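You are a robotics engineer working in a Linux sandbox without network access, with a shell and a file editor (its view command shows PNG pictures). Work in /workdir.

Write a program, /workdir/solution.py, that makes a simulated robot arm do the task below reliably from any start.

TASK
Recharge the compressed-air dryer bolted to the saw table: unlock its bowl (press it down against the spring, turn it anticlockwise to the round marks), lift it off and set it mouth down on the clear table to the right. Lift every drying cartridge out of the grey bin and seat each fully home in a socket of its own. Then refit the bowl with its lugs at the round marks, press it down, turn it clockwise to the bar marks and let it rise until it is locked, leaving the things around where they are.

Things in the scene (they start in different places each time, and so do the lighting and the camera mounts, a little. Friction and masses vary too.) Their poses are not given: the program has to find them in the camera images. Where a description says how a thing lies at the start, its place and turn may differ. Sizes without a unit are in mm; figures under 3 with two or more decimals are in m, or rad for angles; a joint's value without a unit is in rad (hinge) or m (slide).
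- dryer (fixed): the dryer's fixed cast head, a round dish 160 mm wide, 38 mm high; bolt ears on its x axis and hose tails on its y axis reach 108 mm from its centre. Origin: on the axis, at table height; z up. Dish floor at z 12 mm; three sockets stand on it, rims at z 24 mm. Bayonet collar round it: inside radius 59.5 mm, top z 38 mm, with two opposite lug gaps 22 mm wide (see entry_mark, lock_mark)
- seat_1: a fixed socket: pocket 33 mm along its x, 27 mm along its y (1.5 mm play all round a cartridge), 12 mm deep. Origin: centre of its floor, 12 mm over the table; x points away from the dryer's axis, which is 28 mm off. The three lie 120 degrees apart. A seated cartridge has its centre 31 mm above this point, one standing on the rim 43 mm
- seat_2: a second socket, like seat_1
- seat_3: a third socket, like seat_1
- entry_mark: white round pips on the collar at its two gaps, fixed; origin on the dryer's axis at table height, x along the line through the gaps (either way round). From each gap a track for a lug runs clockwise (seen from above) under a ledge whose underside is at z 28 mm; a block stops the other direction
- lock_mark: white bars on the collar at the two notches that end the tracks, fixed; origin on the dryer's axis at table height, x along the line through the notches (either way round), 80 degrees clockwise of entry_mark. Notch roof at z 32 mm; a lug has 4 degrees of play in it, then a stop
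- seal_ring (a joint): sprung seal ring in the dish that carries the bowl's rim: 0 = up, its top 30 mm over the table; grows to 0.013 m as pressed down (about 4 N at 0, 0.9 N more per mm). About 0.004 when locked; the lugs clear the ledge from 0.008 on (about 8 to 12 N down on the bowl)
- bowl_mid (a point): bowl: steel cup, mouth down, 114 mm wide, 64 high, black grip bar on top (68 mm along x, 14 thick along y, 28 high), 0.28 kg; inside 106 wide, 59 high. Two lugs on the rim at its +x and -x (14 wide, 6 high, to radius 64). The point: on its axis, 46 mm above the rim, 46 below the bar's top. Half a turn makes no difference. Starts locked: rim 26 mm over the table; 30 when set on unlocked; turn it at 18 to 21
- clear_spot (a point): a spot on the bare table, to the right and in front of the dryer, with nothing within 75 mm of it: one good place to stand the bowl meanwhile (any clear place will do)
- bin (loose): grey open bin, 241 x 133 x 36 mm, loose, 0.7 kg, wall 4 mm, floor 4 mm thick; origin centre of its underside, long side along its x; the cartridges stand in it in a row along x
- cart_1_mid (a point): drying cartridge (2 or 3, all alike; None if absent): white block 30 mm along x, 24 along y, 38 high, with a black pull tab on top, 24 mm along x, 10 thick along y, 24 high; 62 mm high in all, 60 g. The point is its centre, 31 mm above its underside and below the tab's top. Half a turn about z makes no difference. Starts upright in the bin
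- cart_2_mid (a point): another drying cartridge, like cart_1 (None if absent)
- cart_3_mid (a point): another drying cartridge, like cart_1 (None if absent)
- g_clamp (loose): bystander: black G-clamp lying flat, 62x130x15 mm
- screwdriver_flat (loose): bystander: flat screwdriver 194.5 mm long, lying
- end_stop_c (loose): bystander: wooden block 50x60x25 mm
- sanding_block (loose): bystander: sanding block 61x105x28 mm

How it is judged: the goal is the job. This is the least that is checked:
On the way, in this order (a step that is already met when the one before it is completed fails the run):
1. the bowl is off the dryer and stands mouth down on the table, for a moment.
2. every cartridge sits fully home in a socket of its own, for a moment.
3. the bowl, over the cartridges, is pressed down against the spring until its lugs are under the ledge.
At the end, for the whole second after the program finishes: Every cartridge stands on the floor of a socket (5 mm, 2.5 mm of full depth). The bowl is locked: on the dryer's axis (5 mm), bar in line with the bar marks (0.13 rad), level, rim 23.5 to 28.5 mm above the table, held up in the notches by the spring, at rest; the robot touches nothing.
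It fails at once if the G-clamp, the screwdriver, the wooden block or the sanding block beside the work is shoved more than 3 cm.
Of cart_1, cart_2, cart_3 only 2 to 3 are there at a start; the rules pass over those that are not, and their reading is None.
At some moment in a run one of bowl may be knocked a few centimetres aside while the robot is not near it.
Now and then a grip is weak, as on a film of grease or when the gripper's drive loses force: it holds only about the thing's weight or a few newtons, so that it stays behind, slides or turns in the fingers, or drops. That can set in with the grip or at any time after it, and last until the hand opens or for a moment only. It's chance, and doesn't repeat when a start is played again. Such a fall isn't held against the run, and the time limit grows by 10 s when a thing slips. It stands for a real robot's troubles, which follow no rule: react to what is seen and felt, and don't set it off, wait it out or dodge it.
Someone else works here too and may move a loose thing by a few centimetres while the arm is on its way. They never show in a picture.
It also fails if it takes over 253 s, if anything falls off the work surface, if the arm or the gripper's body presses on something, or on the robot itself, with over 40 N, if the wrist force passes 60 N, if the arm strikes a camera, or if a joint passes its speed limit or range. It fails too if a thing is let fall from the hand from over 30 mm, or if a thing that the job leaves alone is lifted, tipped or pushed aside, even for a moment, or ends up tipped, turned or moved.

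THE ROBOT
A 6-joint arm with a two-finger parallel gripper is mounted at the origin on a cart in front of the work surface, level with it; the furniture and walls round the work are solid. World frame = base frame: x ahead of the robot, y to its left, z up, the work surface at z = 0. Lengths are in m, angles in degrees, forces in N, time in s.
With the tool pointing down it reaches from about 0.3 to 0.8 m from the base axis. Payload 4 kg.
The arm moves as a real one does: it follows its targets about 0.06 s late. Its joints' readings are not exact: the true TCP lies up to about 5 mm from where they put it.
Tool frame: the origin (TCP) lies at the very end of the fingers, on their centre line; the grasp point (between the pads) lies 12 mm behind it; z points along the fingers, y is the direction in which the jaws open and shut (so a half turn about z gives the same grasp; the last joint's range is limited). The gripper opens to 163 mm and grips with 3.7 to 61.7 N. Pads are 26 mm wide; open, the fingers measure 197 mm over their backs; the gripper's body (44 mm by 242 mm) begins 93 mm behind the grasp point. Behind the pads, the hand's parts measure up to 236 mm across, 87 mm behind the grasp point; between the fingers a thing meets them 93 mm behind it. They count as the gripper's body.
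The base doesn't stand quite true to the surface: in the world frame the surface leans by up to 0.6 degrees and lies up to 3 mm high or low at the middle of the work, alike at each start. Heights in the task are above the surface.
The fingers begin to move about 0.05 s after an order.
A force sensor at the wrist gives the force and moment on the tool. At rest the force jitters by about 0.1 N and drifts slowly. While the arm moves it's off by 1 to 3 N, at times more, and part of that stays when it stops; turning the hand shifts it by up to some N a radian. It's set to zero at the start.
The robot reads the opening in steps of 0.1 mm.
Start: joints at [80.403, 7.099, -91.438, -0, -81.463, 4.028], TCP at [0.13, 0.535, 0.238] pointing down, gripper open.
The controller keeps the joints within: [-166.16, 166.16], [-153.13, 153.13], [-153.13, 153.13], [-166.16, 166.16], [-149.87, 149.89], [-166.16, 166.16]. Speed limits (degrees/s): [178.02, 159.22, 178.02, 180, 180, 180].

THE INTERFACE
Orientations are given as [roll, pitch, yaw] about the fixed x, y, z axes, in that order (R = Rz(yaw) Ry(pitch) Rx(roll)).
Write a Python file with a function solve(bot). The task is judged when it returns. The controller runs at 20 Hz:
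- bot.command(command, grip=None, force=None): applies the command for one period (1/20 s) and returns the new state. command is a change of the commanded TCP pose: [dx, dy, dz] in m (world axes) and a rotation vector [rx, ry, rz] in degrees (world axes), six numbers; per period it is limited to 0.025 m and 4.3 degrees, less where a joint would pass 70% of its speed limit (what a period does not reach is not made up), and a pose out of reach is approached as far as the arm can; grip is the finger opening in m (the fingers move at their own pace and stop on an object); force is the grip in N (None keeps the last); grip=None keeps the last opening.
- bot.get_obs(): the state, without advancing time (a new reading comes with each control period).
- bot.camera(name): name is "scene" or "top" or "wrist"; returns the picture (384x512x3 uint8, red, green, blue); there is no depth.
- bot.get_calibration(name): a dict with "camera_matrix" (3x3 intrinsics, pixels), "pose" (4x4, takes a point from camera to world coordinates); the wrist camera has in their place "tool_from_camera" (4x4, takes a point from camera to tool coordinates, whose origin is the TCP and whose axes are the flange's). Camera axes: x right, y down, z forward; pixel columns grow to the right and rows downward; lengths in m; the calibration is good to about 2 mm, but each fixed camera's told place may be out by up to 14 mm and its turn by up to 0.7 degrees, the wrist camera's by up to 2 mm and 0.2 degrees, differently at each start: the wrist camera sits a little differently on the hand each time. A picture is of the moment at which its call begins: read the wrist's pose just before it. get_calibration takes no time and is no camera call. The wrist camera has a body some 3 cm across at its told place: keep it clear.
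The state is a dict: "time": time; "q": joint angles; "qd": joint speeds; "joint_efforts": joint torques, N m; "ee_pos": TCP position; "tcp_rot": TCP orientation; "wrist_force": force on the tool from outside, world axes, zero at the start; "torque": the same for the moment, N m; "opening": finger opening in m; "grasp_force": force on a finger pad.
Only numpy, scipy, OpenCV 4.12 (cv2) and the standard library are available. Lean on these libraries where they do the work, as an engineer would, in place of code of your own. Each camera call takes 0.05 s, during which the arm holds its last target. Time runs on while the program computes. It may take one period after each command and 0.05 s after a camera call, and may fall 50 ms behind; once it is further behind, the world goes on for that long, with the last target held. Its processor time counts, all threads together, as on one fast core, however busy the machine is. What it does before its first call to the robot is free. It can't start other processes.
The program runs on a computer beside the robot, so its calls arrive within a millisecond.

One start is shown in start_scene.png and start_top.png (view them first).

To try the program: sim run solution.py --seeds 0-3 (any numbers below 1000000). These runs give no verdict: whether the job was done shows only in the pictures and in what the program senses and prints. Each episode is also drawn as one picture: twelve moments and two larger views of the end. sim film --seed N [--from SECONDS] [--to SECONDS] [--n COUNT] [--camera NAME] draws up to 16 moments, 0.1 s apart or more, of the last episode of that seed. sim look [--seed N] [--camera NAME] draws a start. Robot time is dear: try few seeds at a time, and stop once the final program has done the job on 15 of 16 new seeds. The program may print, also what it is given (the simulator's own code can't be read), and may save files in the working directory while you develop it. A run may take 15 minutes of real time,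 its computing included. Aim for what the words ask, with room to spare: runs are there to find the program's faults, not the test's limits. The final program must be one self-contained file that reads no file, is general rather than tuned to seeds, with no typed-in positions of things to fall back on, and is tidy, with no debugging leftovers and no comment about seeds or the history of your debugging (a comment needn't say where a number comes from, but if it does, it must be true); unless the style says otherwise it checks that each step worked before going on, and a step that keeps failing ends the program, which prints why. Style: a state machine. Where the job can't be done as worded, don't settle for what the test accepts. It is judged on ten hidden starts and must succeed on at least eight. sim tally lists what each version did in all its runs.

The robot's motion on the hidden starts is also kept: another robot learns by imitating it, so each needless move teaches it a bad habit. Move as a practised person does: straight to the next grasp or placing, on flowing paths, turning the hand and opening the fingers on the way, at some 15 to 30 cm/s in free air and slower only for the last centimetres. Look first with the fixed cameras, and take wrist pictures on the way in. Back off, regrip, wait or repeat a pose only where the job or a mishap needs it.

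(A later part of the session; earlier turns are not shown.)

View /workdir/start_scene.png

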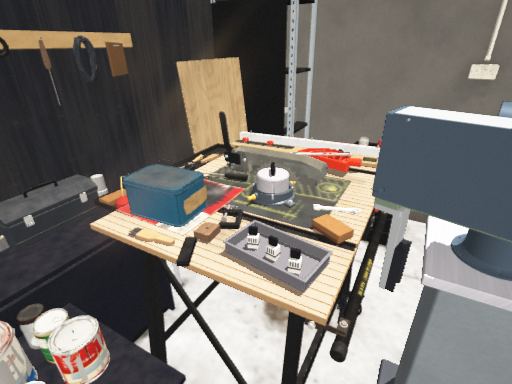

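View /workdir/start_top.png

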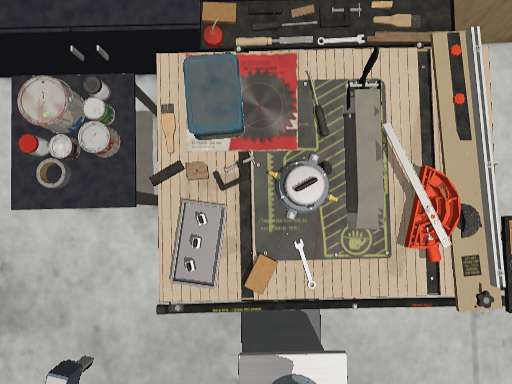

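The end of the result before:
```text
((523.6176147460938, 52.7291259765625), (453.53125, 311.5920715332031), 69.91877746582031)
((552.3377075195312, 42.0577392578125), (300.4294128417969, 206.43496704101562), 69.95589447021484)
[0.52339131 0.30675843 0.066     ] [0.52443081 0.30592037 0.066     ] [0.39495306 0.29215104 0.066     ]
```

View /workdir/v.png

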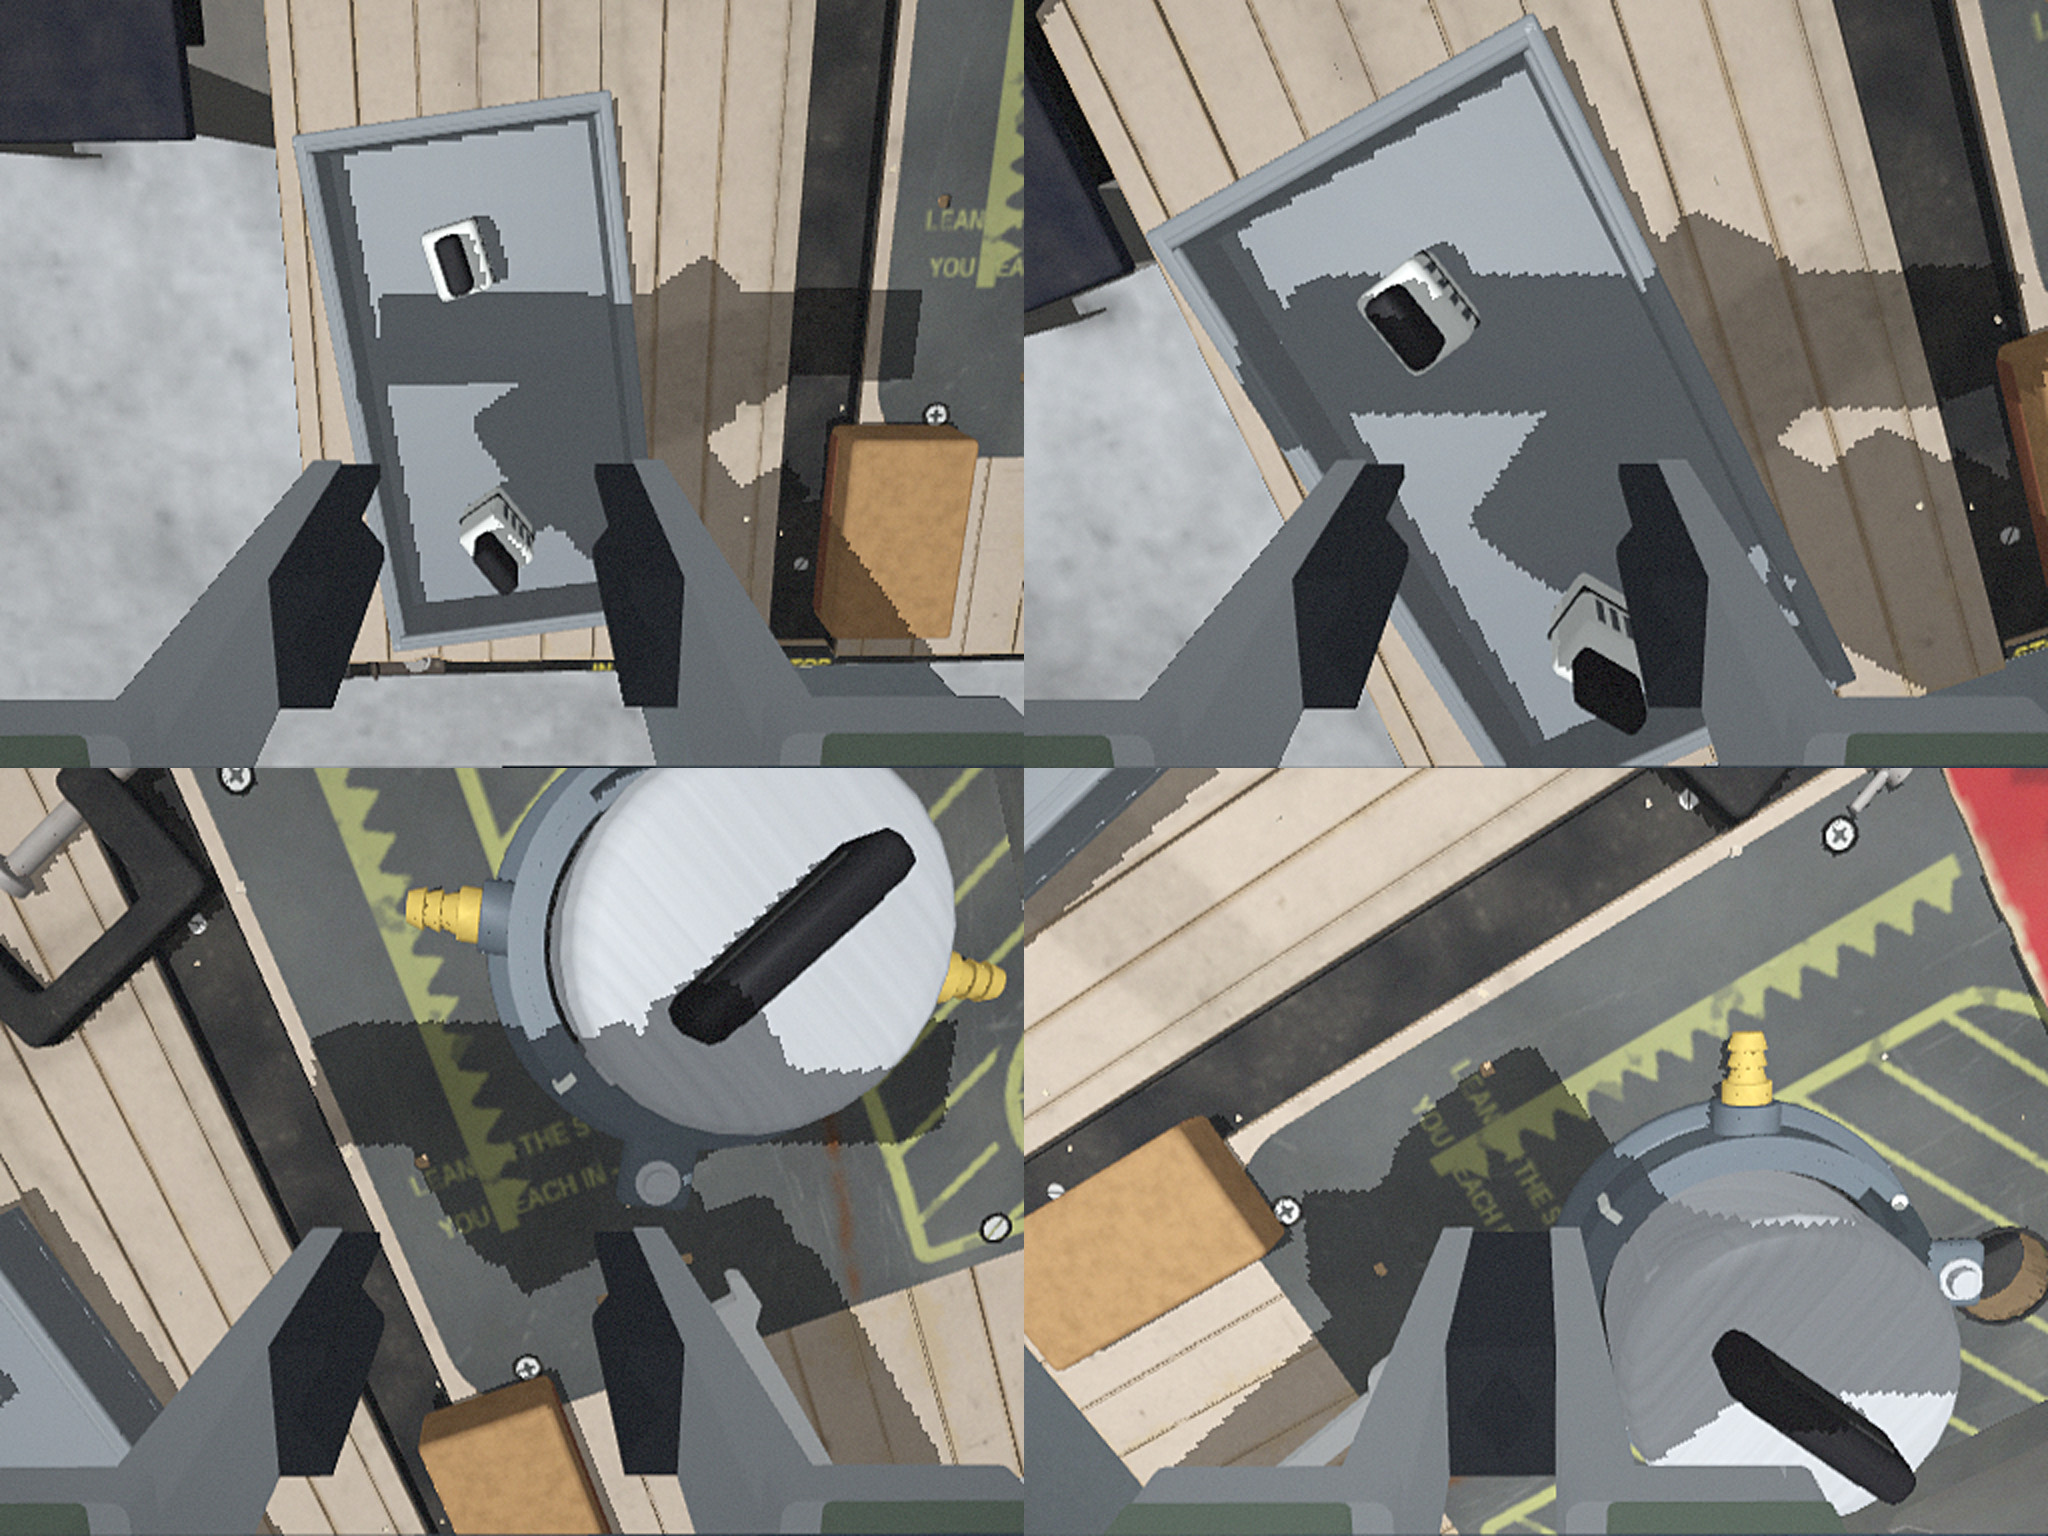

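```bash
cd /workdir; cat >> dev/u.py <<E
from scipy.spatial.transform import Rotation as Rot
np.set_printoptions(precision=4,suppress=True,linewidth=200)
def campose(p):
    if 'pose' in p['cal']: return p['cal']['pose']
    o=p['obs'];T=np.eye(4);T[:3,:3]=Rot.from_euler('xyz',o['tcp_rot'],degrees=True).as_matrix();T[:3,3]=o['ee_pos'];return T@p['cal']['tool_from_camera']
def bp(p,uv,z):
    T=campose(p)
    r=T[:3,:3]@np.linalg.inv(p['cal']['camera_matrix'])@np.r_[uv,1]; return T[:3,3]+r*(z-T[2,3])/r[2]
def grid(ims,n):
    ims=list(ims)
    while len(ims)%n: ims.append(ims[0]*0)
    return np.vstack([np.hstack(ims[k:k+n]) for k in range(0,len(ims),n)])
E
cat > m.py <<E
from dev.u import *
d=pickle.load(open('data/p1.pkl','rb'))
out=[]
for i,z in ((4,.115),(5,.115),(7,.115),(4,.038),(5,.038),(7,.038)):
    p=d['pics'][i]
    o=ortho(p['img'],p['cal']['camera_matrix'],campose(p),z,0.47,0.71,-0.13,0.11,0.0004)[:600,:600].copy()
    for k in range(0,600,50): cv2.line(o,(k,0),(k,600),(255,0,0),1);cv2.line(o,(0,k),(600,k),(255,0,0),1)
    out.append(o)
save('v.png',grid(out,3))
E
python3 m.py
```

View /workdir/v.png

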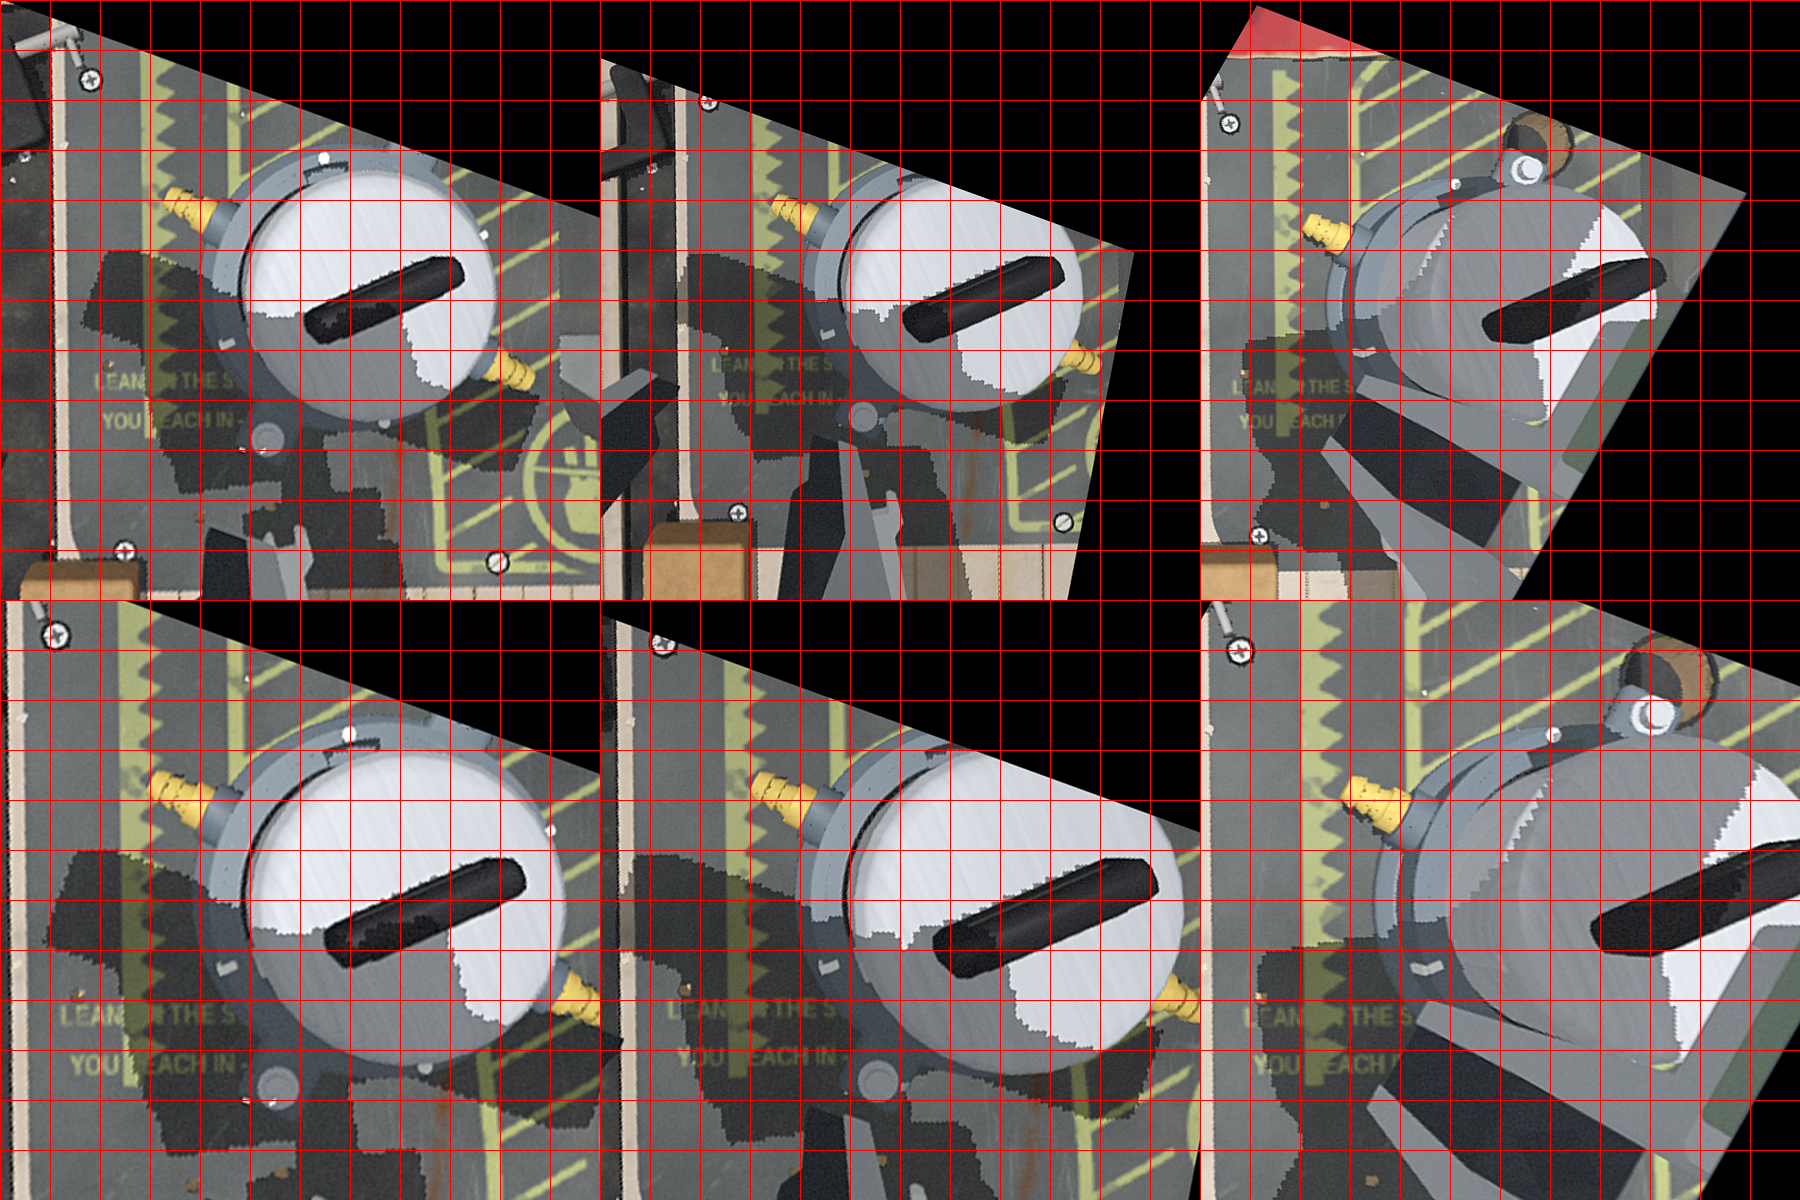

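```bash
cd /workdir; (cat dev/lib.py; cat <<E
def solve(bot):
    a=A(bot); a.pic('s','top'); a.pic('s','scene')
    a.g=0.04; X,Y=0.5896,-0.045
    a.go([X,Y,0.2,-68],3.2,snap=8); a.pic('d1')
    a.go([X,Y,0.13,-68],0.7); a.pic('d2')
    a.go([X,Y,0.098,-68],0.6); a.wait(3); a.pic('d3'); f0=a.o['wrist_force'].copy()
    a.go([X,Y,0.084,-68],1.5,stop=lambda o:o['wrist_force'][2]-f0[2]>3); a.wait(3); z=a.p[2]
    a.g=0.0; a.f=40; a.wait(12); a.pic('grip')
    a.go([X,Y,z-0.012,-68],2,stop=lambda o:o['wrist_force'][2]-f0[2]>22); a.wait(4)
    zz=max(z-0.0065,a.p[2])
    a.go([X,Y,zz,-68],0.3); a.wait(3)
    a.go([X,Y,zz,13],2.0,stop=lambda o:abs(o['torque'][2])>1.5); a.wait(3); a.pic('turned')
    a.go([X,Y,z+0.02,a.p[3]],1.2,stop=lambda o:o['wrist_force'][2]-f0[2]<-15)
    a.go([X,Y,0.15,13],0.6); a.pic('lift')
    a.go([0.40,-0.17,0.15,13],1.4); a.wait(3); f0=a.o['wrist_force'].copy()
    a.go([0.40,-0.17,z-0.018,13],0.8); a.go([0.40,-0.17,z-0.034,13],1.2,stop=lambda o:o['wrist_force'][2]-f0[2]>5); a.wait(3)
    a.g=0.04; a.wait(6); a.go([0.40,-0.17,0.15,13],0.7); a.pic('bowl')
    a.go([X,Y,0.17,13],1.3,snap=9); a.pic('open1'); 
    a.go([X-0.02,Y,0.09,-27],1.0); a.pic('open2'); 
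    a.go([X,Y,0.15,-27],0.6)
    a.go([0.524,0.306,0.15,15],1.8); a.pic('c1'); a.pic('o','top'); a.pic('o','scene')
    a.go([0.524,0.306,0.085,15],0.7); a.pic('c2')
    a.go([0.524,0.306,0.047,15],0.7); a.pic('c3'); a.g=0;a.f=25; a.wait(10); a.pic('c4')
    a.go([0.524,0.306,0.12,15],0.7); a.pic('c5')
    x,y=X+0.028*np.cos(np.radians(-27)),Y+0.028*np.sin(np.radians(-27))
    a.go([x,y,0.12,-27],1.8); a.pic('c6')
    a.go([x,y,0.08,-27],0.6); a.pic('c7')
    a.dump('data/p2.pkl')
E
) > probe2.py; sim run probe2.py --seeds 0; cat > m.py <<E
from dev.u import *
d=pickle.load(open('data/p2.pkl','rb'))
print([(i,p['tag']) for i,p in enumerate(d['pics'])])
save('v.png',grid([p['img'] for p in d['pics'][8:]],4))
for p,o in d['log'][90:400:2]: print('%.2f'%o['time'],p[2:],(1000*(o['ee_pos']-p[:3])).round(1),round(o['tcp_rot'][2],1),o['wrist_force'].round(1),o['torque'].round(2),round(o['opening'],4),round(o['grasp_force'],1))
E
python3 m.py
```

View /workdir/v.png

```text
seed 0: ran (29.71 s, 0.06 s of it while the program computed)
  peaks (forces smoothed over 0.04 s; joint_speed as a share of its limit): {'wrist_N': 43.01, 'joint_speed': 0.33}
seed 0 drawn, picture: /workdir/pics/film_4_0.png
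1 run
[(0, 's'), (1, 's'), (2, 'mv'), (3, 'mv'), (4, 'mv'), (5, 'mv'), (6, 'mv'), (7, 'mv'), (8, 'mv'), (9, 'mv'), (10, 'd1'), (11, 'd2'), (12, 'd3'), (13, 'grip'), (14, 'turned'), (15, 'lift'), (16, 'bowl'), (17, 'mv'), (18, 'mv'), (19, 'open1'), (20, 'open2'), (21, 'c1'), (22, 'o'), (23, 'o'), (24, 'c2'), (25, 'c3'), (26, 'c4'), (27, 'c5'), (28, 'c6'), (29, 'c7')]
5.15 [  0.098 -68.   ] [-0.7  0.2 -0.5] -68.0 [-0.  -5.7 -0.9] [-0.19 -0.02 -0.05] 0.0401 0.0
5.25 [  0.098 -68.   ] [-0.6  0.2 -0.5] -68.0 [ 0.4 -6.   0.2] [-0.19 -0.02 -0.05] 0.0401 0.0
5.40 [  0.0978 -68.    ] [-0.6  0.2 -0.3] -68.0 [ 0.4 -5.4 -0.1] [-0.18 -0.02 -0.05] 0.0401 0.0
5.50 [  0.0973 -68.    ] [-0.4  0.2  0.2] -68.0 [ 0.3 -5.8 -0.2] [-0.18 -0.02 -0.06] 0.0401 0.0
5.60 [  0.0965 -68.    ] [0.  0.2 0.9] -68.0 [ 0.4 -5.8 -0. ] [-0.18 -0.02 -0.06] 0.0401 0.0
5.70 [  0.0955 -68.    ] [0.6 0.2 1.9] -68.0 [ 0.4 -5.7  0.1] [-0.19 -0.02 -0.05] 0.0401 0.0
5.80 [  0.0944 -68.    ] [1.1 0.2 3. ] -68.0 [ 0.8 -5.5 -0. ] [-0.18 -0.02 -0.05] 0.0401 0.0
5.90 [  0.0931 -68.    ] [1.  0.2 3.4] -68.0 [ 0.7 -6.1  0.5] [-0.19 -0.02 -0.06] 0.0401 0.0
6.00 [  0.0917 -68.    ] [0.7 0.2 2.9] -68.0 [ 1.3 -5.1  0.5] [-0.18 -0.01 -0.05] 0.0401 0.0
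6.10 [  0.0903 -68.    ] [0.3 0.4 2.2] -68.0 [ 0.8 -5.   0.1] [-0.17 -0.02 -0.05] 0.0401 0.0
6.20 [  0.0889 -68.    ] [0.2 0.5 1.7] -68.0 [ 0.7 -5.6  0.2] [-0.19 -0.03 -0.05] 0.0401 0.0
6.30 [  0.0876 -68.    ] [0.1 0.5 1.5] -68.0 [ 0.3 -5.9 -0. ] [-0.18 -0.02 -0.06] 0.0401 0.0
6.40 [  0.0865 -68.    ] [0.1 0.5 1.5] -68.0 [ 0.6 -5.6 -0.2] [-0.17 -0.02 -0.05] 0.0401 0.0
6.50 [  0.0855 -68.    ] [0.1 0.5 1.4] -68.0 [ 0.3 -5.5 -0. ] [-0.18 -0.02 -0.06] 0.0401 0.0
6.60 [  0.085 -68.   ] [0.3 0.6 1.3] -68.0 [-0.7 -4.5  5.3] [ 0.17  0.09 -0.  ] 0.0401 2.7
6.70 [  0.085 -68.   ] [0.3 0.5 1.3] -68.0 [-0.8 -4.2  5.4] [0.18 0.13 0.01] 0.0401 2.7
6.80 [  0.085 -68.   ] [1.1 0.6 1.4] -68.0 [ 4.6 -3.4  5.5] [ 0.42 -1.02 -0.04] 0.0357 2.7
6.90 [  0.085 -68.   ] [1.6 0.7 1.3] -68.0 [ 4.4 -4.   5.5] [ 0.26 -0.99 -0.08] 0.0187 2.6
7.00 [  0.085 -68.   ] [1.3 0.7 1.2] -68.0 [-0.1 -5.5  5.2] [-0.23  0.08 -0.18] 0.0139 40.3
7.10 [  0.085 -68.   ] [1.2 0.7 1.2] -68.0 [-0.1 -5.7  5.2] [-0.24  0.06 -0.18] 0.0139 40.3
7.20 [  0.085 -68.   ] [1.2 0.7 1.2] -68.0 [-0.1 -5.7  5.1] [-0.24  0.05 -0.18] 0.0139 40.3
7.30 [  0.085 -68.   ] [1.2 0.7 1.2] -68.0 [-0.1 -5.8  5.2] [-0.24  0.06 -0.18] 0.0139 40.3
7.45 [  0.085 -68.   ] [1.2 0.7 1.3] -68.0 [-0.  -5.9  5.3] [-0.25  0.06 -0.19] 0.0139 40.3
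7.55 [  0.0847 -68.    ] [1.2 0.7 1.5] -68.0 [-0.2 -5.8  5.4] [-0.24  0.06 -0.18] 0.0139 40.3
7.65 [  0.0843 -68.    ] [1.2 0.7 1.9] -68.0 [-0.1 -6.1  5.8] [-0.26  0.01 -0.19] 0.0139 40.4
7.75 [  0.0838 -68.    ] [1.2 0.7 2.1] -68.0 [ 1.1 -5.8  5.8] [-0.26 -0.33 -0.19] 0.0139 40.5
7.85 [  0.0832 -68.    ] [1.2 0.7 2.3] -68.0 [ 1.  -5.9  6.5] [-0.26 -0.21 -0.19] 0.0139 40.5
7.95 [  0.0824 -68.    ] [1.2 0.7 2.4] -68.0 [ 0.9 -5.8  7.1] [-0.25 -0.2  -0.19] 0.0139 40.5
8.05 [  0.0817 -68.    ] [1.2 0.7 2.5] -68.0 [ 0.7 -5.6  7.4] [-0.26 -0.16 -0.19] 0.0139 40.5
8.15 [  0.0808 -68.    ] [1.2 0.7 2.6] -68.0 [ 0.1 -5.9  8.5] [-0.25 -0.09 -0.19] 0.0139 40.5
8.25 [  0.0799 -68.    ] [1.3 0.7 2.7] -68.0 [ 0.1 -6.3  9.4] [-0.25 -0.03 -0.19] 0.0139 40.5
8.35 [  0.079 -68.   ] [1.3 0.7 2.8] -68.0 [-0.6 -6.5 10.5] [-0.25  0.02 -0.2 ] 0.0139 40.6
8.45 [  0.0781 -68.    ] [1.3 0.7 2.9] -68.0 [-0.8 -5.9 11. ] [-0.25  0.09 -0.19] 0.0139 40.6
8.55 [  0.0773 -68.    ] [1.3 0.7 2.9] -68.0 [-0.7 -6.  11.3] [-0.24  0.14 -0.19] 0.0139 40.6
8.65 [  0.0764 -68.    ] [1.3 0.7 3. ] -68.0 [-1.  -6.6 11.8] [-0.25  0.2  -0.19] 0.0139 40.6
8.75 [  0.0756 -68.    ] [1.3 0.7 3. ] -68.0 [-1.  -5.9 12.8] [-0.25  0.25 -0.19] 0.0139 40.7
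8.85 [  0.0749 -68.    ] [1.3 0.7 3.1] -68.0 [-1.6 -5.8 13.2] [-0.24  0.31 -0.19] 0.0139 40.7
8.95 [  0.0743 -68.    ] [1.3 0.7 3.2] -68.0 [-3.1 -5.8 19.2] [-0.22  0.58 -0.18] 0.0139 40.9
9.05 [  0.0738 -68.    ] [1.4 0.7 3.7] -68.0 [-4.  -6.  22.3] [-0.2   0.84 -0.17] 0.0139 41.1
9.15 [  0.0738 -68.    ] [1.4 0.7 3.7] -68.0 [-4.4 -5.9 22.6] [-0.21  0.94 -0.18] 0.0139 41.1
9.25 [  0.0738 -68.    ] [1.4 0.7 3.7] -68.0 [-4.4 -5.8 22.7] [-0.2   0.94 -0.18] 0.0139 41.1
9.35 [  0.075 -68.   ] [1.4 0.7 2.4] -68.0 [-4.3 -5.9 22.6] [-0.2   0.93 -0.18] 0.0139 41.1
9.45 [  0.0773 -68.    ] [1.4 0.7 0.1] -68.0 [-3.5 -5.8 22. ] [-0.2   0.76 -0.18] 0.0139 41.0
9.55 [  0.0785 -68.    ] [ 1.2  0.7 -0.9] -68.0 [ 1.  -5.8 12.6] [-0.19 -0.23 -0.2 ] 0.0139 40.7
9.65 [  0.0785 -68.    ] [ 1.2  0.7 -0.6] -68.0 [ 1.6 -6.  12.7] [-0.2  -0.41 -0.2 ] 0.0139 40.7
9.75 [  0.0785 -67.8507] [ 1.2  0.7 -0.6] -68.0 [ 1.4 -6.  12.5] [-0.2  -0.43 -0.2 ] 0.0139 40.7
9.85 [  0.0785 -66.7015] [ 1.2  0.7 -0.6] -67.5 [ 1.7 -6.6 13.5] [-0.4  -0.4  -0.55] 0.0139 40.8
9.95 [  0.0785 -64.5195] [ 1.1  0.7 -0.7] -65.8 [ 0.7 -5.7 12.7] [-0.3  -0.26 -0.57] 0.0139 40.7
10.05 [  0.0785 -61.4263] [ 0.9  0.7 -0.7] -63.3 [ 0.5 -5.  12.5] [-0.26 -0.2  -0.56] 0.0139 40.8
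10.15 [  0.0785 -57.5434] [ 0.7  0.6 -0.7] -59.8 [-0.4 -9.2 12.1] [-1.26  0.06 -0.63] 0.0139 40.7
10.25 [  0.0785 -52.9922] [ 0.5  0.3 -0.6] -55.6 [ -2.6 -11.1  13. ] [-1.52  0.23 -0.59] 0.0139 40.8
10.35 [  0.0785 -47.8943] [ 0.5  0.3 -0.6] -50.8 [ -1.1 -12.5  12.1] [-1.52  0.22 -0.55] 0.0139 40.8
10.45 [  0.0785 -42.3711] [ 0.2  0.3 -0.7] -45.5 [-3.4 -8.  12.3] [-0.95  0.59 -0.59] 0.0139 41.0
10.55 [  0.0785 -36.5442] [-0.2  0.1 -0.7] -39.8 [ -3.9 -12.9  13.7] [-1.92  0.97 -0.53] 0.0139 40.4
10.65 [  0.0785 -30.535 ] [-0.2 -0.1 -0.6] -33.9 [ -2.1 -14.9  13.7] [-2.25  0.6  -0.46] 0.0139 40.2
10.75 [  0.0785 -24.465 ] [-0.1 -0.1 -0.5] -27.9 [ -0.1 -12.8  14.2] [-1.72 -0.1  -0.57] 0.0139 40.3
10.85 [  0.0785 -18.4558] [-0.2 -0.7 -0.5] -21.8 [ -4.2 -18.9  12.3] [-3.24  0.98 -0.59] 0.0139 40.1
10.95 [  0.0785 -12.6289] [-0.2 -0.9 -0.5] -15.8 [ -2.6 -19.6  13. ] [-3.49  1.08 -0.51] 0.0139 40.1
11.05 [ 0.0785 -7.1057] [-0.3 -0.9 -0.5] -10.2 [ -3.3 -12.1  13.4] [-2.06  1.31 -0.72] 0.0139 40.3
11.15 [ 0.0785 -2.0078] [-0.7 -0.9 -0.5] -4.9 [ -6.9 -18.2  13.7] [-3.58  1.69 -0.78] 0.0139 40.6
11.25 [0.0785 2.5434] [-0.7 -1.3 -0.4] 0.0 [ -3.5 -20.3  13.6] [-4.23  1.13 -0.67] 0.0139 40.3
11.35 [0.0785 6.4263] [-0.6 -1.4 -0.3] 4.3 [ -0.2 -21.   13.5] [-4.28  0.16 -0.58] 0.0139 40.3
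11.45 [0.0785 9.5195] [-0.4 -1.4 -0.3] 7.9 [  1.2 -19.7  12.3] [-3.92 -0.08 -0.62] 0.0139 40.6
11.55 [ 0.0785 11.7015] [-0.5 -1.4 -0.4] 10.5 [ -3.9 -21.3  14.5] [-4.54  1.1  -0.9 ] 0.0139 42.1
11.65 [ 0.0785 12.8507] [-0.5 -1.6 -0.4] 12.2 [ -4.5 -22.2  15.5] [-4.79  1.29 -0.88] 0.0139 42.3
11.75 [ 0.0785 13.    ] [-0.5 -1.7 -0.4] 12.9 [ -4.6 -22.9  14.9] [-4.88  1.31 -0.89] 0.0139 42.3
11.85 [ 0.0785 13.    ] [-0.5 -1.7 -0.4] 13.0 [ -4.8 -22.6  14.9] [-4.89  1.31 -0.9 ] 0.0139 42.3
12.00 [ 0.0791 13.    ] [-0.5 -1.7 -0.9] 13.0 [ -4.6 -22.5  14.8] [-4.9  1.3 -0.9] 0.0139 42.4
12.10 [ 0.0805 13.    ] [-0.6 -1.7 -2.1] 13.0 [ -2.2 -19.8   9.6] [-4.37  0.77 -0.75] 0.0139 42.1
12.20 [ 0.0827 13.    ] [-0.8 -1.6 -3.3] 13.0 [  0.7 -18.5   9.6] [-3.98  0.11 -0.68] 0.0139 41.5
12.30 [ 0.0854 13.    ] [-1.  -1.6 -4.2] 13.1 [  2.2 -15.4   7.8] [-3.36 -0.38 -0.57] 0.0139 41.1
12.40 [ 0.0885 13.    ] [-1.1 -1.6 -4.5] 13.1 [  1.7 -11.9   5.9] [-2.54 -0.33 -0.4 ] 0.0139 40.8
12.50 [ 0.0918 13.    ] [-1.2 -1.5 -4.8] 13.1 [ 2.8 -8.9  4. ] [-1.9 -0.4 -0.3] 0.0139 40.7
12.60 [ 0.0951 13.    ] [-1.4 -1.4 -5.1] 13.1 [ 3.6 -8.1  1.9] [-1.79 -0.49 -0.21] 0.0139 40.7
12.70 [ 0.0982 13.    ] [-1.7 -1.2 -5.6] 13.1 [ 4.3 -8.9 -3.8] [-1.88 -0.66 -0.06] 0.0139 40.9
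12.80 [ 0.1009 13.    ] [-1.8 -1.2 -5.8] 13.1 [ 4.4 -7.1 -3.9] [-1.61 -0.75 -0.04] 0.0139 41.0
12.90 [ 0.1031 13.    ] [-2.1 -1.1 -5.5] 13.1 [ 2.7 -6.  -3.4] [-1.19 -0.2  -0.06] 0.0139 40.9
13.00 [ 0.1045 13.    ] [-2.4  0.  -4.7] 13.1 [ 2.2 -2.6 -2.9] [-0.05 -0.05 -0.02] 0.0139 40.0
13.10 [ 0.105 13.   ] [-1.5  0.3 -2.4] 13.0 [ 2.5 -1.4 -3. ] [-0.07 -0.07 -0.03] 0.0139 40.0
13.20 [ 0.1084 13.    ] [-0.8  0.5 -3.3] 13.0 [ 2.3 -2.  -2.8] [-0.07 -0.09 -0.03] 0.0139 40.0
13.30 [ 0.1167 13.    ] [-1.4  0.6 -6.5] 13.0 [ 3.  -2.2 -4.4] [-0.06 -0.04 -0.02] 0.0139 40.0
13.40 [ 0.1275 13.    ] [-0.8  0.6 -6.7] 13.0 [ 2.7 -2.  -3.4] [-0.06 -0.05 -0.02] 0.0139 40.0
13.50 [ 0.1383 13.    ] [ 0.4  0.6 -4.5] 13.0 [ 1.8 -1.5 -2.9] [-0.06 -0.09 -0.03] 0.0139 40.0
13.60 [ 0.1467 13.    ] [ 1.   0.6 -1.6] 13.0 [ 2.1 -1.7 -3.1] [-0.06 -0.07 -0.02] 0.0139 40.0
13.70 [ 0.15 13.  ] [1.2 0.6 1.6] 13.0 [ 2.4 -2.1 -2. ] [-0.07 -0.07 -0.02] 0.0139 40.0
13.85 [ 0.15 13.  ] [3.8 2.5 2.6] 13.1 [ 2.7 -2.  -2.6] [-0.06 -0.12 -0.03] 0.0139 40.0
13.95 [ 0.15 13.  ] [6.7 5.8 1.6] 13.2 [ 1.6 -1.5 -2.1] [ 0.02 -0.14 -0.02] 0.0139 40.0
14.05 [ 0.15 13.  ] [7.6 7.  0.2] 13.2 [ 2.2 -0.8 -2.9] [-0.02 -0.14 -0.03] 0.0139 40.0
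14.15 [ 0.15 13.  ] [8.4 7.7 0.4] 13.2 [ 2.2  0.1 -2.9] [-0.04 -0.09 -0.02] 0.0139 40.0
14.25 [ 0.15 13.  ] [9.9 8.5 1. ] 13.2 [ 3.1 -2.2 -3.1] [-0.03 -0.11 -0.02] 0.0139 40.0
14.35 [ 0.15 13.  ] [10.7  9.   1.3] 13.2 [ 2.8 -1.7 -2.8] [-0.04 -0.09 -0.02] 0.0139 40.0
14.45 [ 0.15 13.  ] [10.9  9.2  1.3] 13.2 [ 2.2 -1.4 -3.7] [-0.06 -0.08 -0.02] 0.0139 40.0
14.55 [ 0.15 13.  ] [10.7  9.1  1.4] 13.2 [ 3.3 -1.9 -3.1] [-0.07 -0.07 -0.02] 0.0139 40.0
14.65 [ 0.15 13.  ] [10.1  8.7  1.5] 13.1 [ 1.5 -2.8 -2.1] [-0.06 -0.05 -0.03] 0.0139 40.0
14.75 [ 0.15 13.  ] [9.2 7.9 1.6] 13.1 [ 1.8 -2.6 -2.4] [-0.08 -0.03 -0.02] 0.0139 40.0
14.85 [ 0.15 13.  ] [8.2 6.7 1.7] 13.1 [ 1.  -2.  -3.7] [-0.08 -0.02 -0.03] 0.0139 40.0
14.95 [ 0.15 13.  ] [6.8 5.  1.8] 13.1 [ 1.3 -2.9 -3. ] [-0.1  -0.03 -0.02] 0.0139 40.0
15.05 [ 0.15 13.  ] [4.1 3.1 1.7] 13.0 [ 1.  -3.1 -1.8] [-0.1   0.01 -0.02] 0.0139 40.0
15.15 [ 0.15 13.  ] [1.1 1.  1.4] 12.9 [ 0.7 -1.9 -2.9] [-0.11  0.02 -0.02] 0.0139 40.0
15.25 [ 0.15 13.  ] [0.1 0.2 1.2] 13.0 [ 2.6 -2.  -2.2] [-0.07 -0.1  -0.03] 0.0139 40.0
15.35 [ 0.1491 13.    ] [0.  0.2 2.1] 13.0 [ 2.4 -2.3 -2.5] [-0.07 -0.08 -0.02] 0.0139 40.0
15.45 [ 0.1423 13.    ] [0.3 0.1 7.1] 13.0 [ 2.5 -1.3 -1.1] [-0.04 -0.03 -0.02] 0.0139 40.0
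15.55 [ 0.1308 13.    ] [ 1.5 -0.3 10. ] 13.0 [ 2.3 -3.3 -2.3] [-0.07 -0.1  -0.02] 0.0139 40.0
15.65 [ 0.1163 13.    ] [0.2 0.1 9.7] 13.0 [ 3.5 -3.8 -2.9] [-0.06 -0.07 -0.02] 0.0139 40.0
15.75 [ 0.1008 13.    ] [-0.9  0.5  8.7] 13.0 [ 3.7 -2.5 -2.9] [-0.05 -0.05 -0.03] 0.0139 40.0
15.85 [ 0.0863 13.    ] [-1.3  0.6  7.5] 13.0 [ 2.8 -1.8 -3.2] [-0.06 -0.07 -0.02] 0.0139 40.0
15.95 [ 0.0747 13.    ] [-1.6  0.7  5.2] 13.0 [ 2.4 -1.4 -3.5] [-0.07 -0.07 -0.02] 0.0139 40.0
16.05 [ 0.068 13.   ] [-1.7  0.8  2. ] 13.0 [ 2.4 -2.8 -3.5] [-0.06 -0.07 -0.03] 0.0139 40.0
16.15 [ 0.067 13.   ] [-1.5  0.7 -0.8] 13.0 [ 2.2 -2.  -3.8] [-0.06 -0.05 -0.03] 0.0139 40.0
16.25 [ 0.0663 13.    ] [-1.1  0.6 -0.2] 13.0 [ 2.5 -2.3 -2.6] [-0.07 -0.08 -0.02] 0.0139 40.0
16.35 [ 0.0652 13.    ] [-0.4  0.4  0.9] 13.0 [ 2.1 -2.3 -2.5] [-0.06 -0.07 -0.02] 0.0139 40.0
16.45 [ 0.0637 13.    ] [0.6 0.  2.4] 13.0 [ 1.8 -2.2 -2.8] [-0.06 -0.07 -0.02] 0.0139 40.0
16.55 [ 0.062 13.   ] [ 1.3 -0.2  3.6] 13.0 [ 2.2 -1.7 -2.5] [-0.06 -0.09 -0.03] 0.0139 40.0
16.65 [ 0.06 13.  ] [ 0.9 -0.1  3.3] 13.0 [ 2.2 -2.  -2.5] [-0.06 -0.06 -0.02] 0.0139 40.0
16.75 [ 0.058 13.   ] [0.3 0.1 2.5] 13.0 [ 1.9 -1.7 -2.6] [-0.06 -0.06 -0.03] 0.0139 40.0
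16.85 [ 0.0571 13.    ] [0.4 0.  2.2] 13.0 [-5.8 -4.  44.3] [0.35 1.01 0.03] 0.0139 45.0
16.95 [ 0.0571 13.    ] [0.4 0.  2.2] 13.0 [-6.8 -3.9 42.2] [0.37 1.26 0.02] 0.0139 44.8
17.05 [ 0.0571 13.    ] [ 1.1 -0.2  2.2] 13.0 [  1.6 -10.2  31.9] [-1.05  0.19 -0.03] 0.0181 16.4
17.15 [ 0.0571 13.    ] [ 1.9 -0.5  2.3] 13.0 [ 3.1 -8.4 30.2] [-0.6  -0.17 -0.05] 0.0343 16.6
17.25 [ 0.0571 13.    ] [ 1.9 -0.5  2.3] 13.0 [ 3.1 -8.6 30.7] [-0.61 -0.18 -0.04] 0.0392 16.7
17.35 [ 0.0622 13.    ] [ 1.8 -0.4 -2.8] 13.0 [ 5.6 -4.7 12.4] [-0.18 -0.6  -0.1 ] 0.0398 10.1
17.45 [ 0.0755 13.    ] [ -3.2   1.2 -12.3] 13.0 [ 1.5 -2.1 -2.4] [-0.06 -0.05 -0.02] 0.0399 0.0
17.55 [ 0.0936 13.    ] [ -4.4   1.6 -15.8] 13.0 [ 2.2 -0.6 -2.6] [-0.07 -0.07 -0.02] 0.0401 0.0
17.65 [ 0.1134 13.    ] [ -2.5   1.2 -14.4] 13.0 [ 2.7 -0.4 -1. ] [-0.08 -0.09 -0.02] 0.0401 0.0
17.75 [ 0.1316 13.    ] [ -1.3   0.8 -11.6] 13.0 [ 2.  -2.3 -0.1] [-0.06 -0.08 -0.02] 0.0401 0.0
17.85 [ 0.1449 13.    ] [-0.5  0.6 -7.7] 13.0 [ 3.1 -1.2  0.1] [-0.06 -0.09 -0.02] 0.0401 0.0
17.95 [ 0.15 13.  ] [ 0.1  0.4 -1.8] 13.0 [ 2.  -0.5  1.8] [-0.07 -0.07 -0.02] 0.0401 0.0
18.10 [ 0.1503 13.    ] [-2.6 -1.1  0.3] 13.0 [ 1.4 -2.6 -0.1] [-0.09 -0.04 -0.03] 0.0401 0.0
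18.20 [ 0.1513 13.    ] [-7.1 -3.2 -0.4] 12.9 [ 0.7 -3.8 -1.3] [-0.1   0.   -0.02] 0.0401 0.0
18.30 [ 0.1527 13.    ] [-8.8 -4.9 -0.2] 12.9 [ 2.8 -2.6  0.4] [-0.09 -0.04 -0.03] 0.0401 0.0
18.40 [ 0.1545 13.    ] [-9.7 -6.  -0.2] 13.0 [ 2.1 -1.5  0.5] [-0.08 -0.06 -0.02] 0.0401 0.0
18.55 [ 0.1566 13.    ] [-6.1 -4.  -0.8] 13.2 [ 1.2 -2.5  0.6] [-0.12 -0.08 -0.02] 0.0401 0.0
18.65 [ 0.1588 13.    ] [-13.9  -7.5  -1.5] 12.9 [ 0.3 -1.6 -1.9] [-0.09  0.02 -0.02] 0.0401 0.0
18.75 [ 0.1612 13.    ] [-12.8  -7.5  -0.4] 13.0 [ 2.5 -2.9  1.7] [-0.07 -0.08 -0.02] 0.0401 0.0
18.85 [ 0.1634 13.    ] [-11.5  -6.9  -0.7] 13.1 [ 1.5 -0.2 -0.8] [-0.07 -0.09 -0.02] 0.0401 0.0
18.95 [ 0.1655 13.    ] [-10.6  -6.   -1.3] 13.1 [ 2.6 -0.5 -0.8] [-0.06 -0.09 -0.03] 0.0401 0.0
19.10 [ 0.1673 13.    ] [-9.3 -4.8 -2.2] 13.0 [ 0.7 -3.  -0.4] [-0.1   0.01 -0.03] 0.0401 0.0
19.20 [ 0.1687 13.    ] [-8.5 -4.1 -0.6] 13.0 [ 1.3 -2.2  1.6] [-0.04 -0.09 -0.03] 0.0401 0.0
19.30 [ 0.1697 13.    ] [-3.6 -1.8  0. ] 13.1 [ 1.6 -1.7  0.3] [-0.03 -0.12 -0.02] 0.0401 0.0
19.40 [ 0.17 13.  ] [-0.3  0.5 -0.6] 13.1 [ 2.8 -2.1 -1. ] [-0.03 -0.13 -0.03] 0.0401 0.0
19.55 [ 0.1678 11.88  ] [1.  1.2 2. ] 12.6 [ 2.6 -2.1 -0.1] [-0.06 -0.11 -0.02] 0.0401 0.0
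19.65 [0.1617 8.84  ] [1.6 1.2 6.2] 10.6 [ 2.4 -1.3  0.8] [-0.05 -0.09 -0.03] 0.0401 0.0
19.75 [0.1527 4.36  ] [2.  1.2 8.2] 6.9 [ 1.3 -2.9  0.6] [-0.08 -0.09 -0.02] 0.0401 0.0
19.85 [ 0.1418 -1.08  ] [2.1 1.2 9.7] 2.0 [ 1.4 -3.7 -1.2] [-0.08 -0.08 -0.03] 0.0401 0.0
19.95 [ 0.13 -7.  ] [ 2.4  1.2 11. ] -3.7 [ 2.1 -4.6  0.6] [-0.1  -0.07 -0.03] 0.0401 0.0
20.05 [  0.1182 -12.92  ] [ 2.3  1.2 11. ] -9.6 [ 2.  -4.6 -1.6] [-0.1  -0.08 -0.03] 0.0401 0.0
20.15 [  0.1073 -18.36  ] [ 2.   1.3 10. ] -15.3 [ 2.6 -5.2  0.8] [-0.11 -0.08 -0.04] 0.0401 0.0
20.25 [  0.0983 -22.84  ] [1.4 1.3 8.4] -20.3 [ 1.7 -3.9 -0.4] [-0.12 -0.07 -0.04] 0.0401 0.0
20.35 [  0.0922 -25.88  ] [0.8 1.3 6.4] -24.2 [ 1.5 -4.  -0.6] [-0.14 -0.06 -0.04] 0.0401 0.0
20.45 [  0.09 -27.  ] [-0.   1.3  3.8] -26.4 [ 1.5 -3.5 -0.6] [-0.13 -0.06 -0.05] 0.0401 0.0
20.60 [  0.0944 -27.    ] [-1.5  1.3 -1.9] -26.9 [ 2.4 -4.1 -0.4] [-0.12 -0.06 -0.04] 0.0401 0.0
20.70 [  0.1056 -27.    ] [-5.2  1.3 -8.7] -26.9 [ 2.2 -4.1 -2.2] [-0.13 -0.03 -0.04] 0.0401 0.0
20.80 [  0.12 -27.  ] [ -4.7   1.3 -10.3] -26.9 [ 1.4 -5.  -0.2] [-0.14 -0.06 -0.04] 0.0401 0.0
20.90 [  0.1344 -27.    ] [-2.3  1.2 -8. ] -26.9 [ 2.3 -4.4 -1.2] [-0.13 -0.08 -0.04] 0.0401 0.0
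21.00 [  0.1456 -27.    ] [-0.5  1.2 -4.3] -26.9 [ 1.3 -4.7  0.5] [-0.13 -0.08 -0.04] 0.0401 0.0
```

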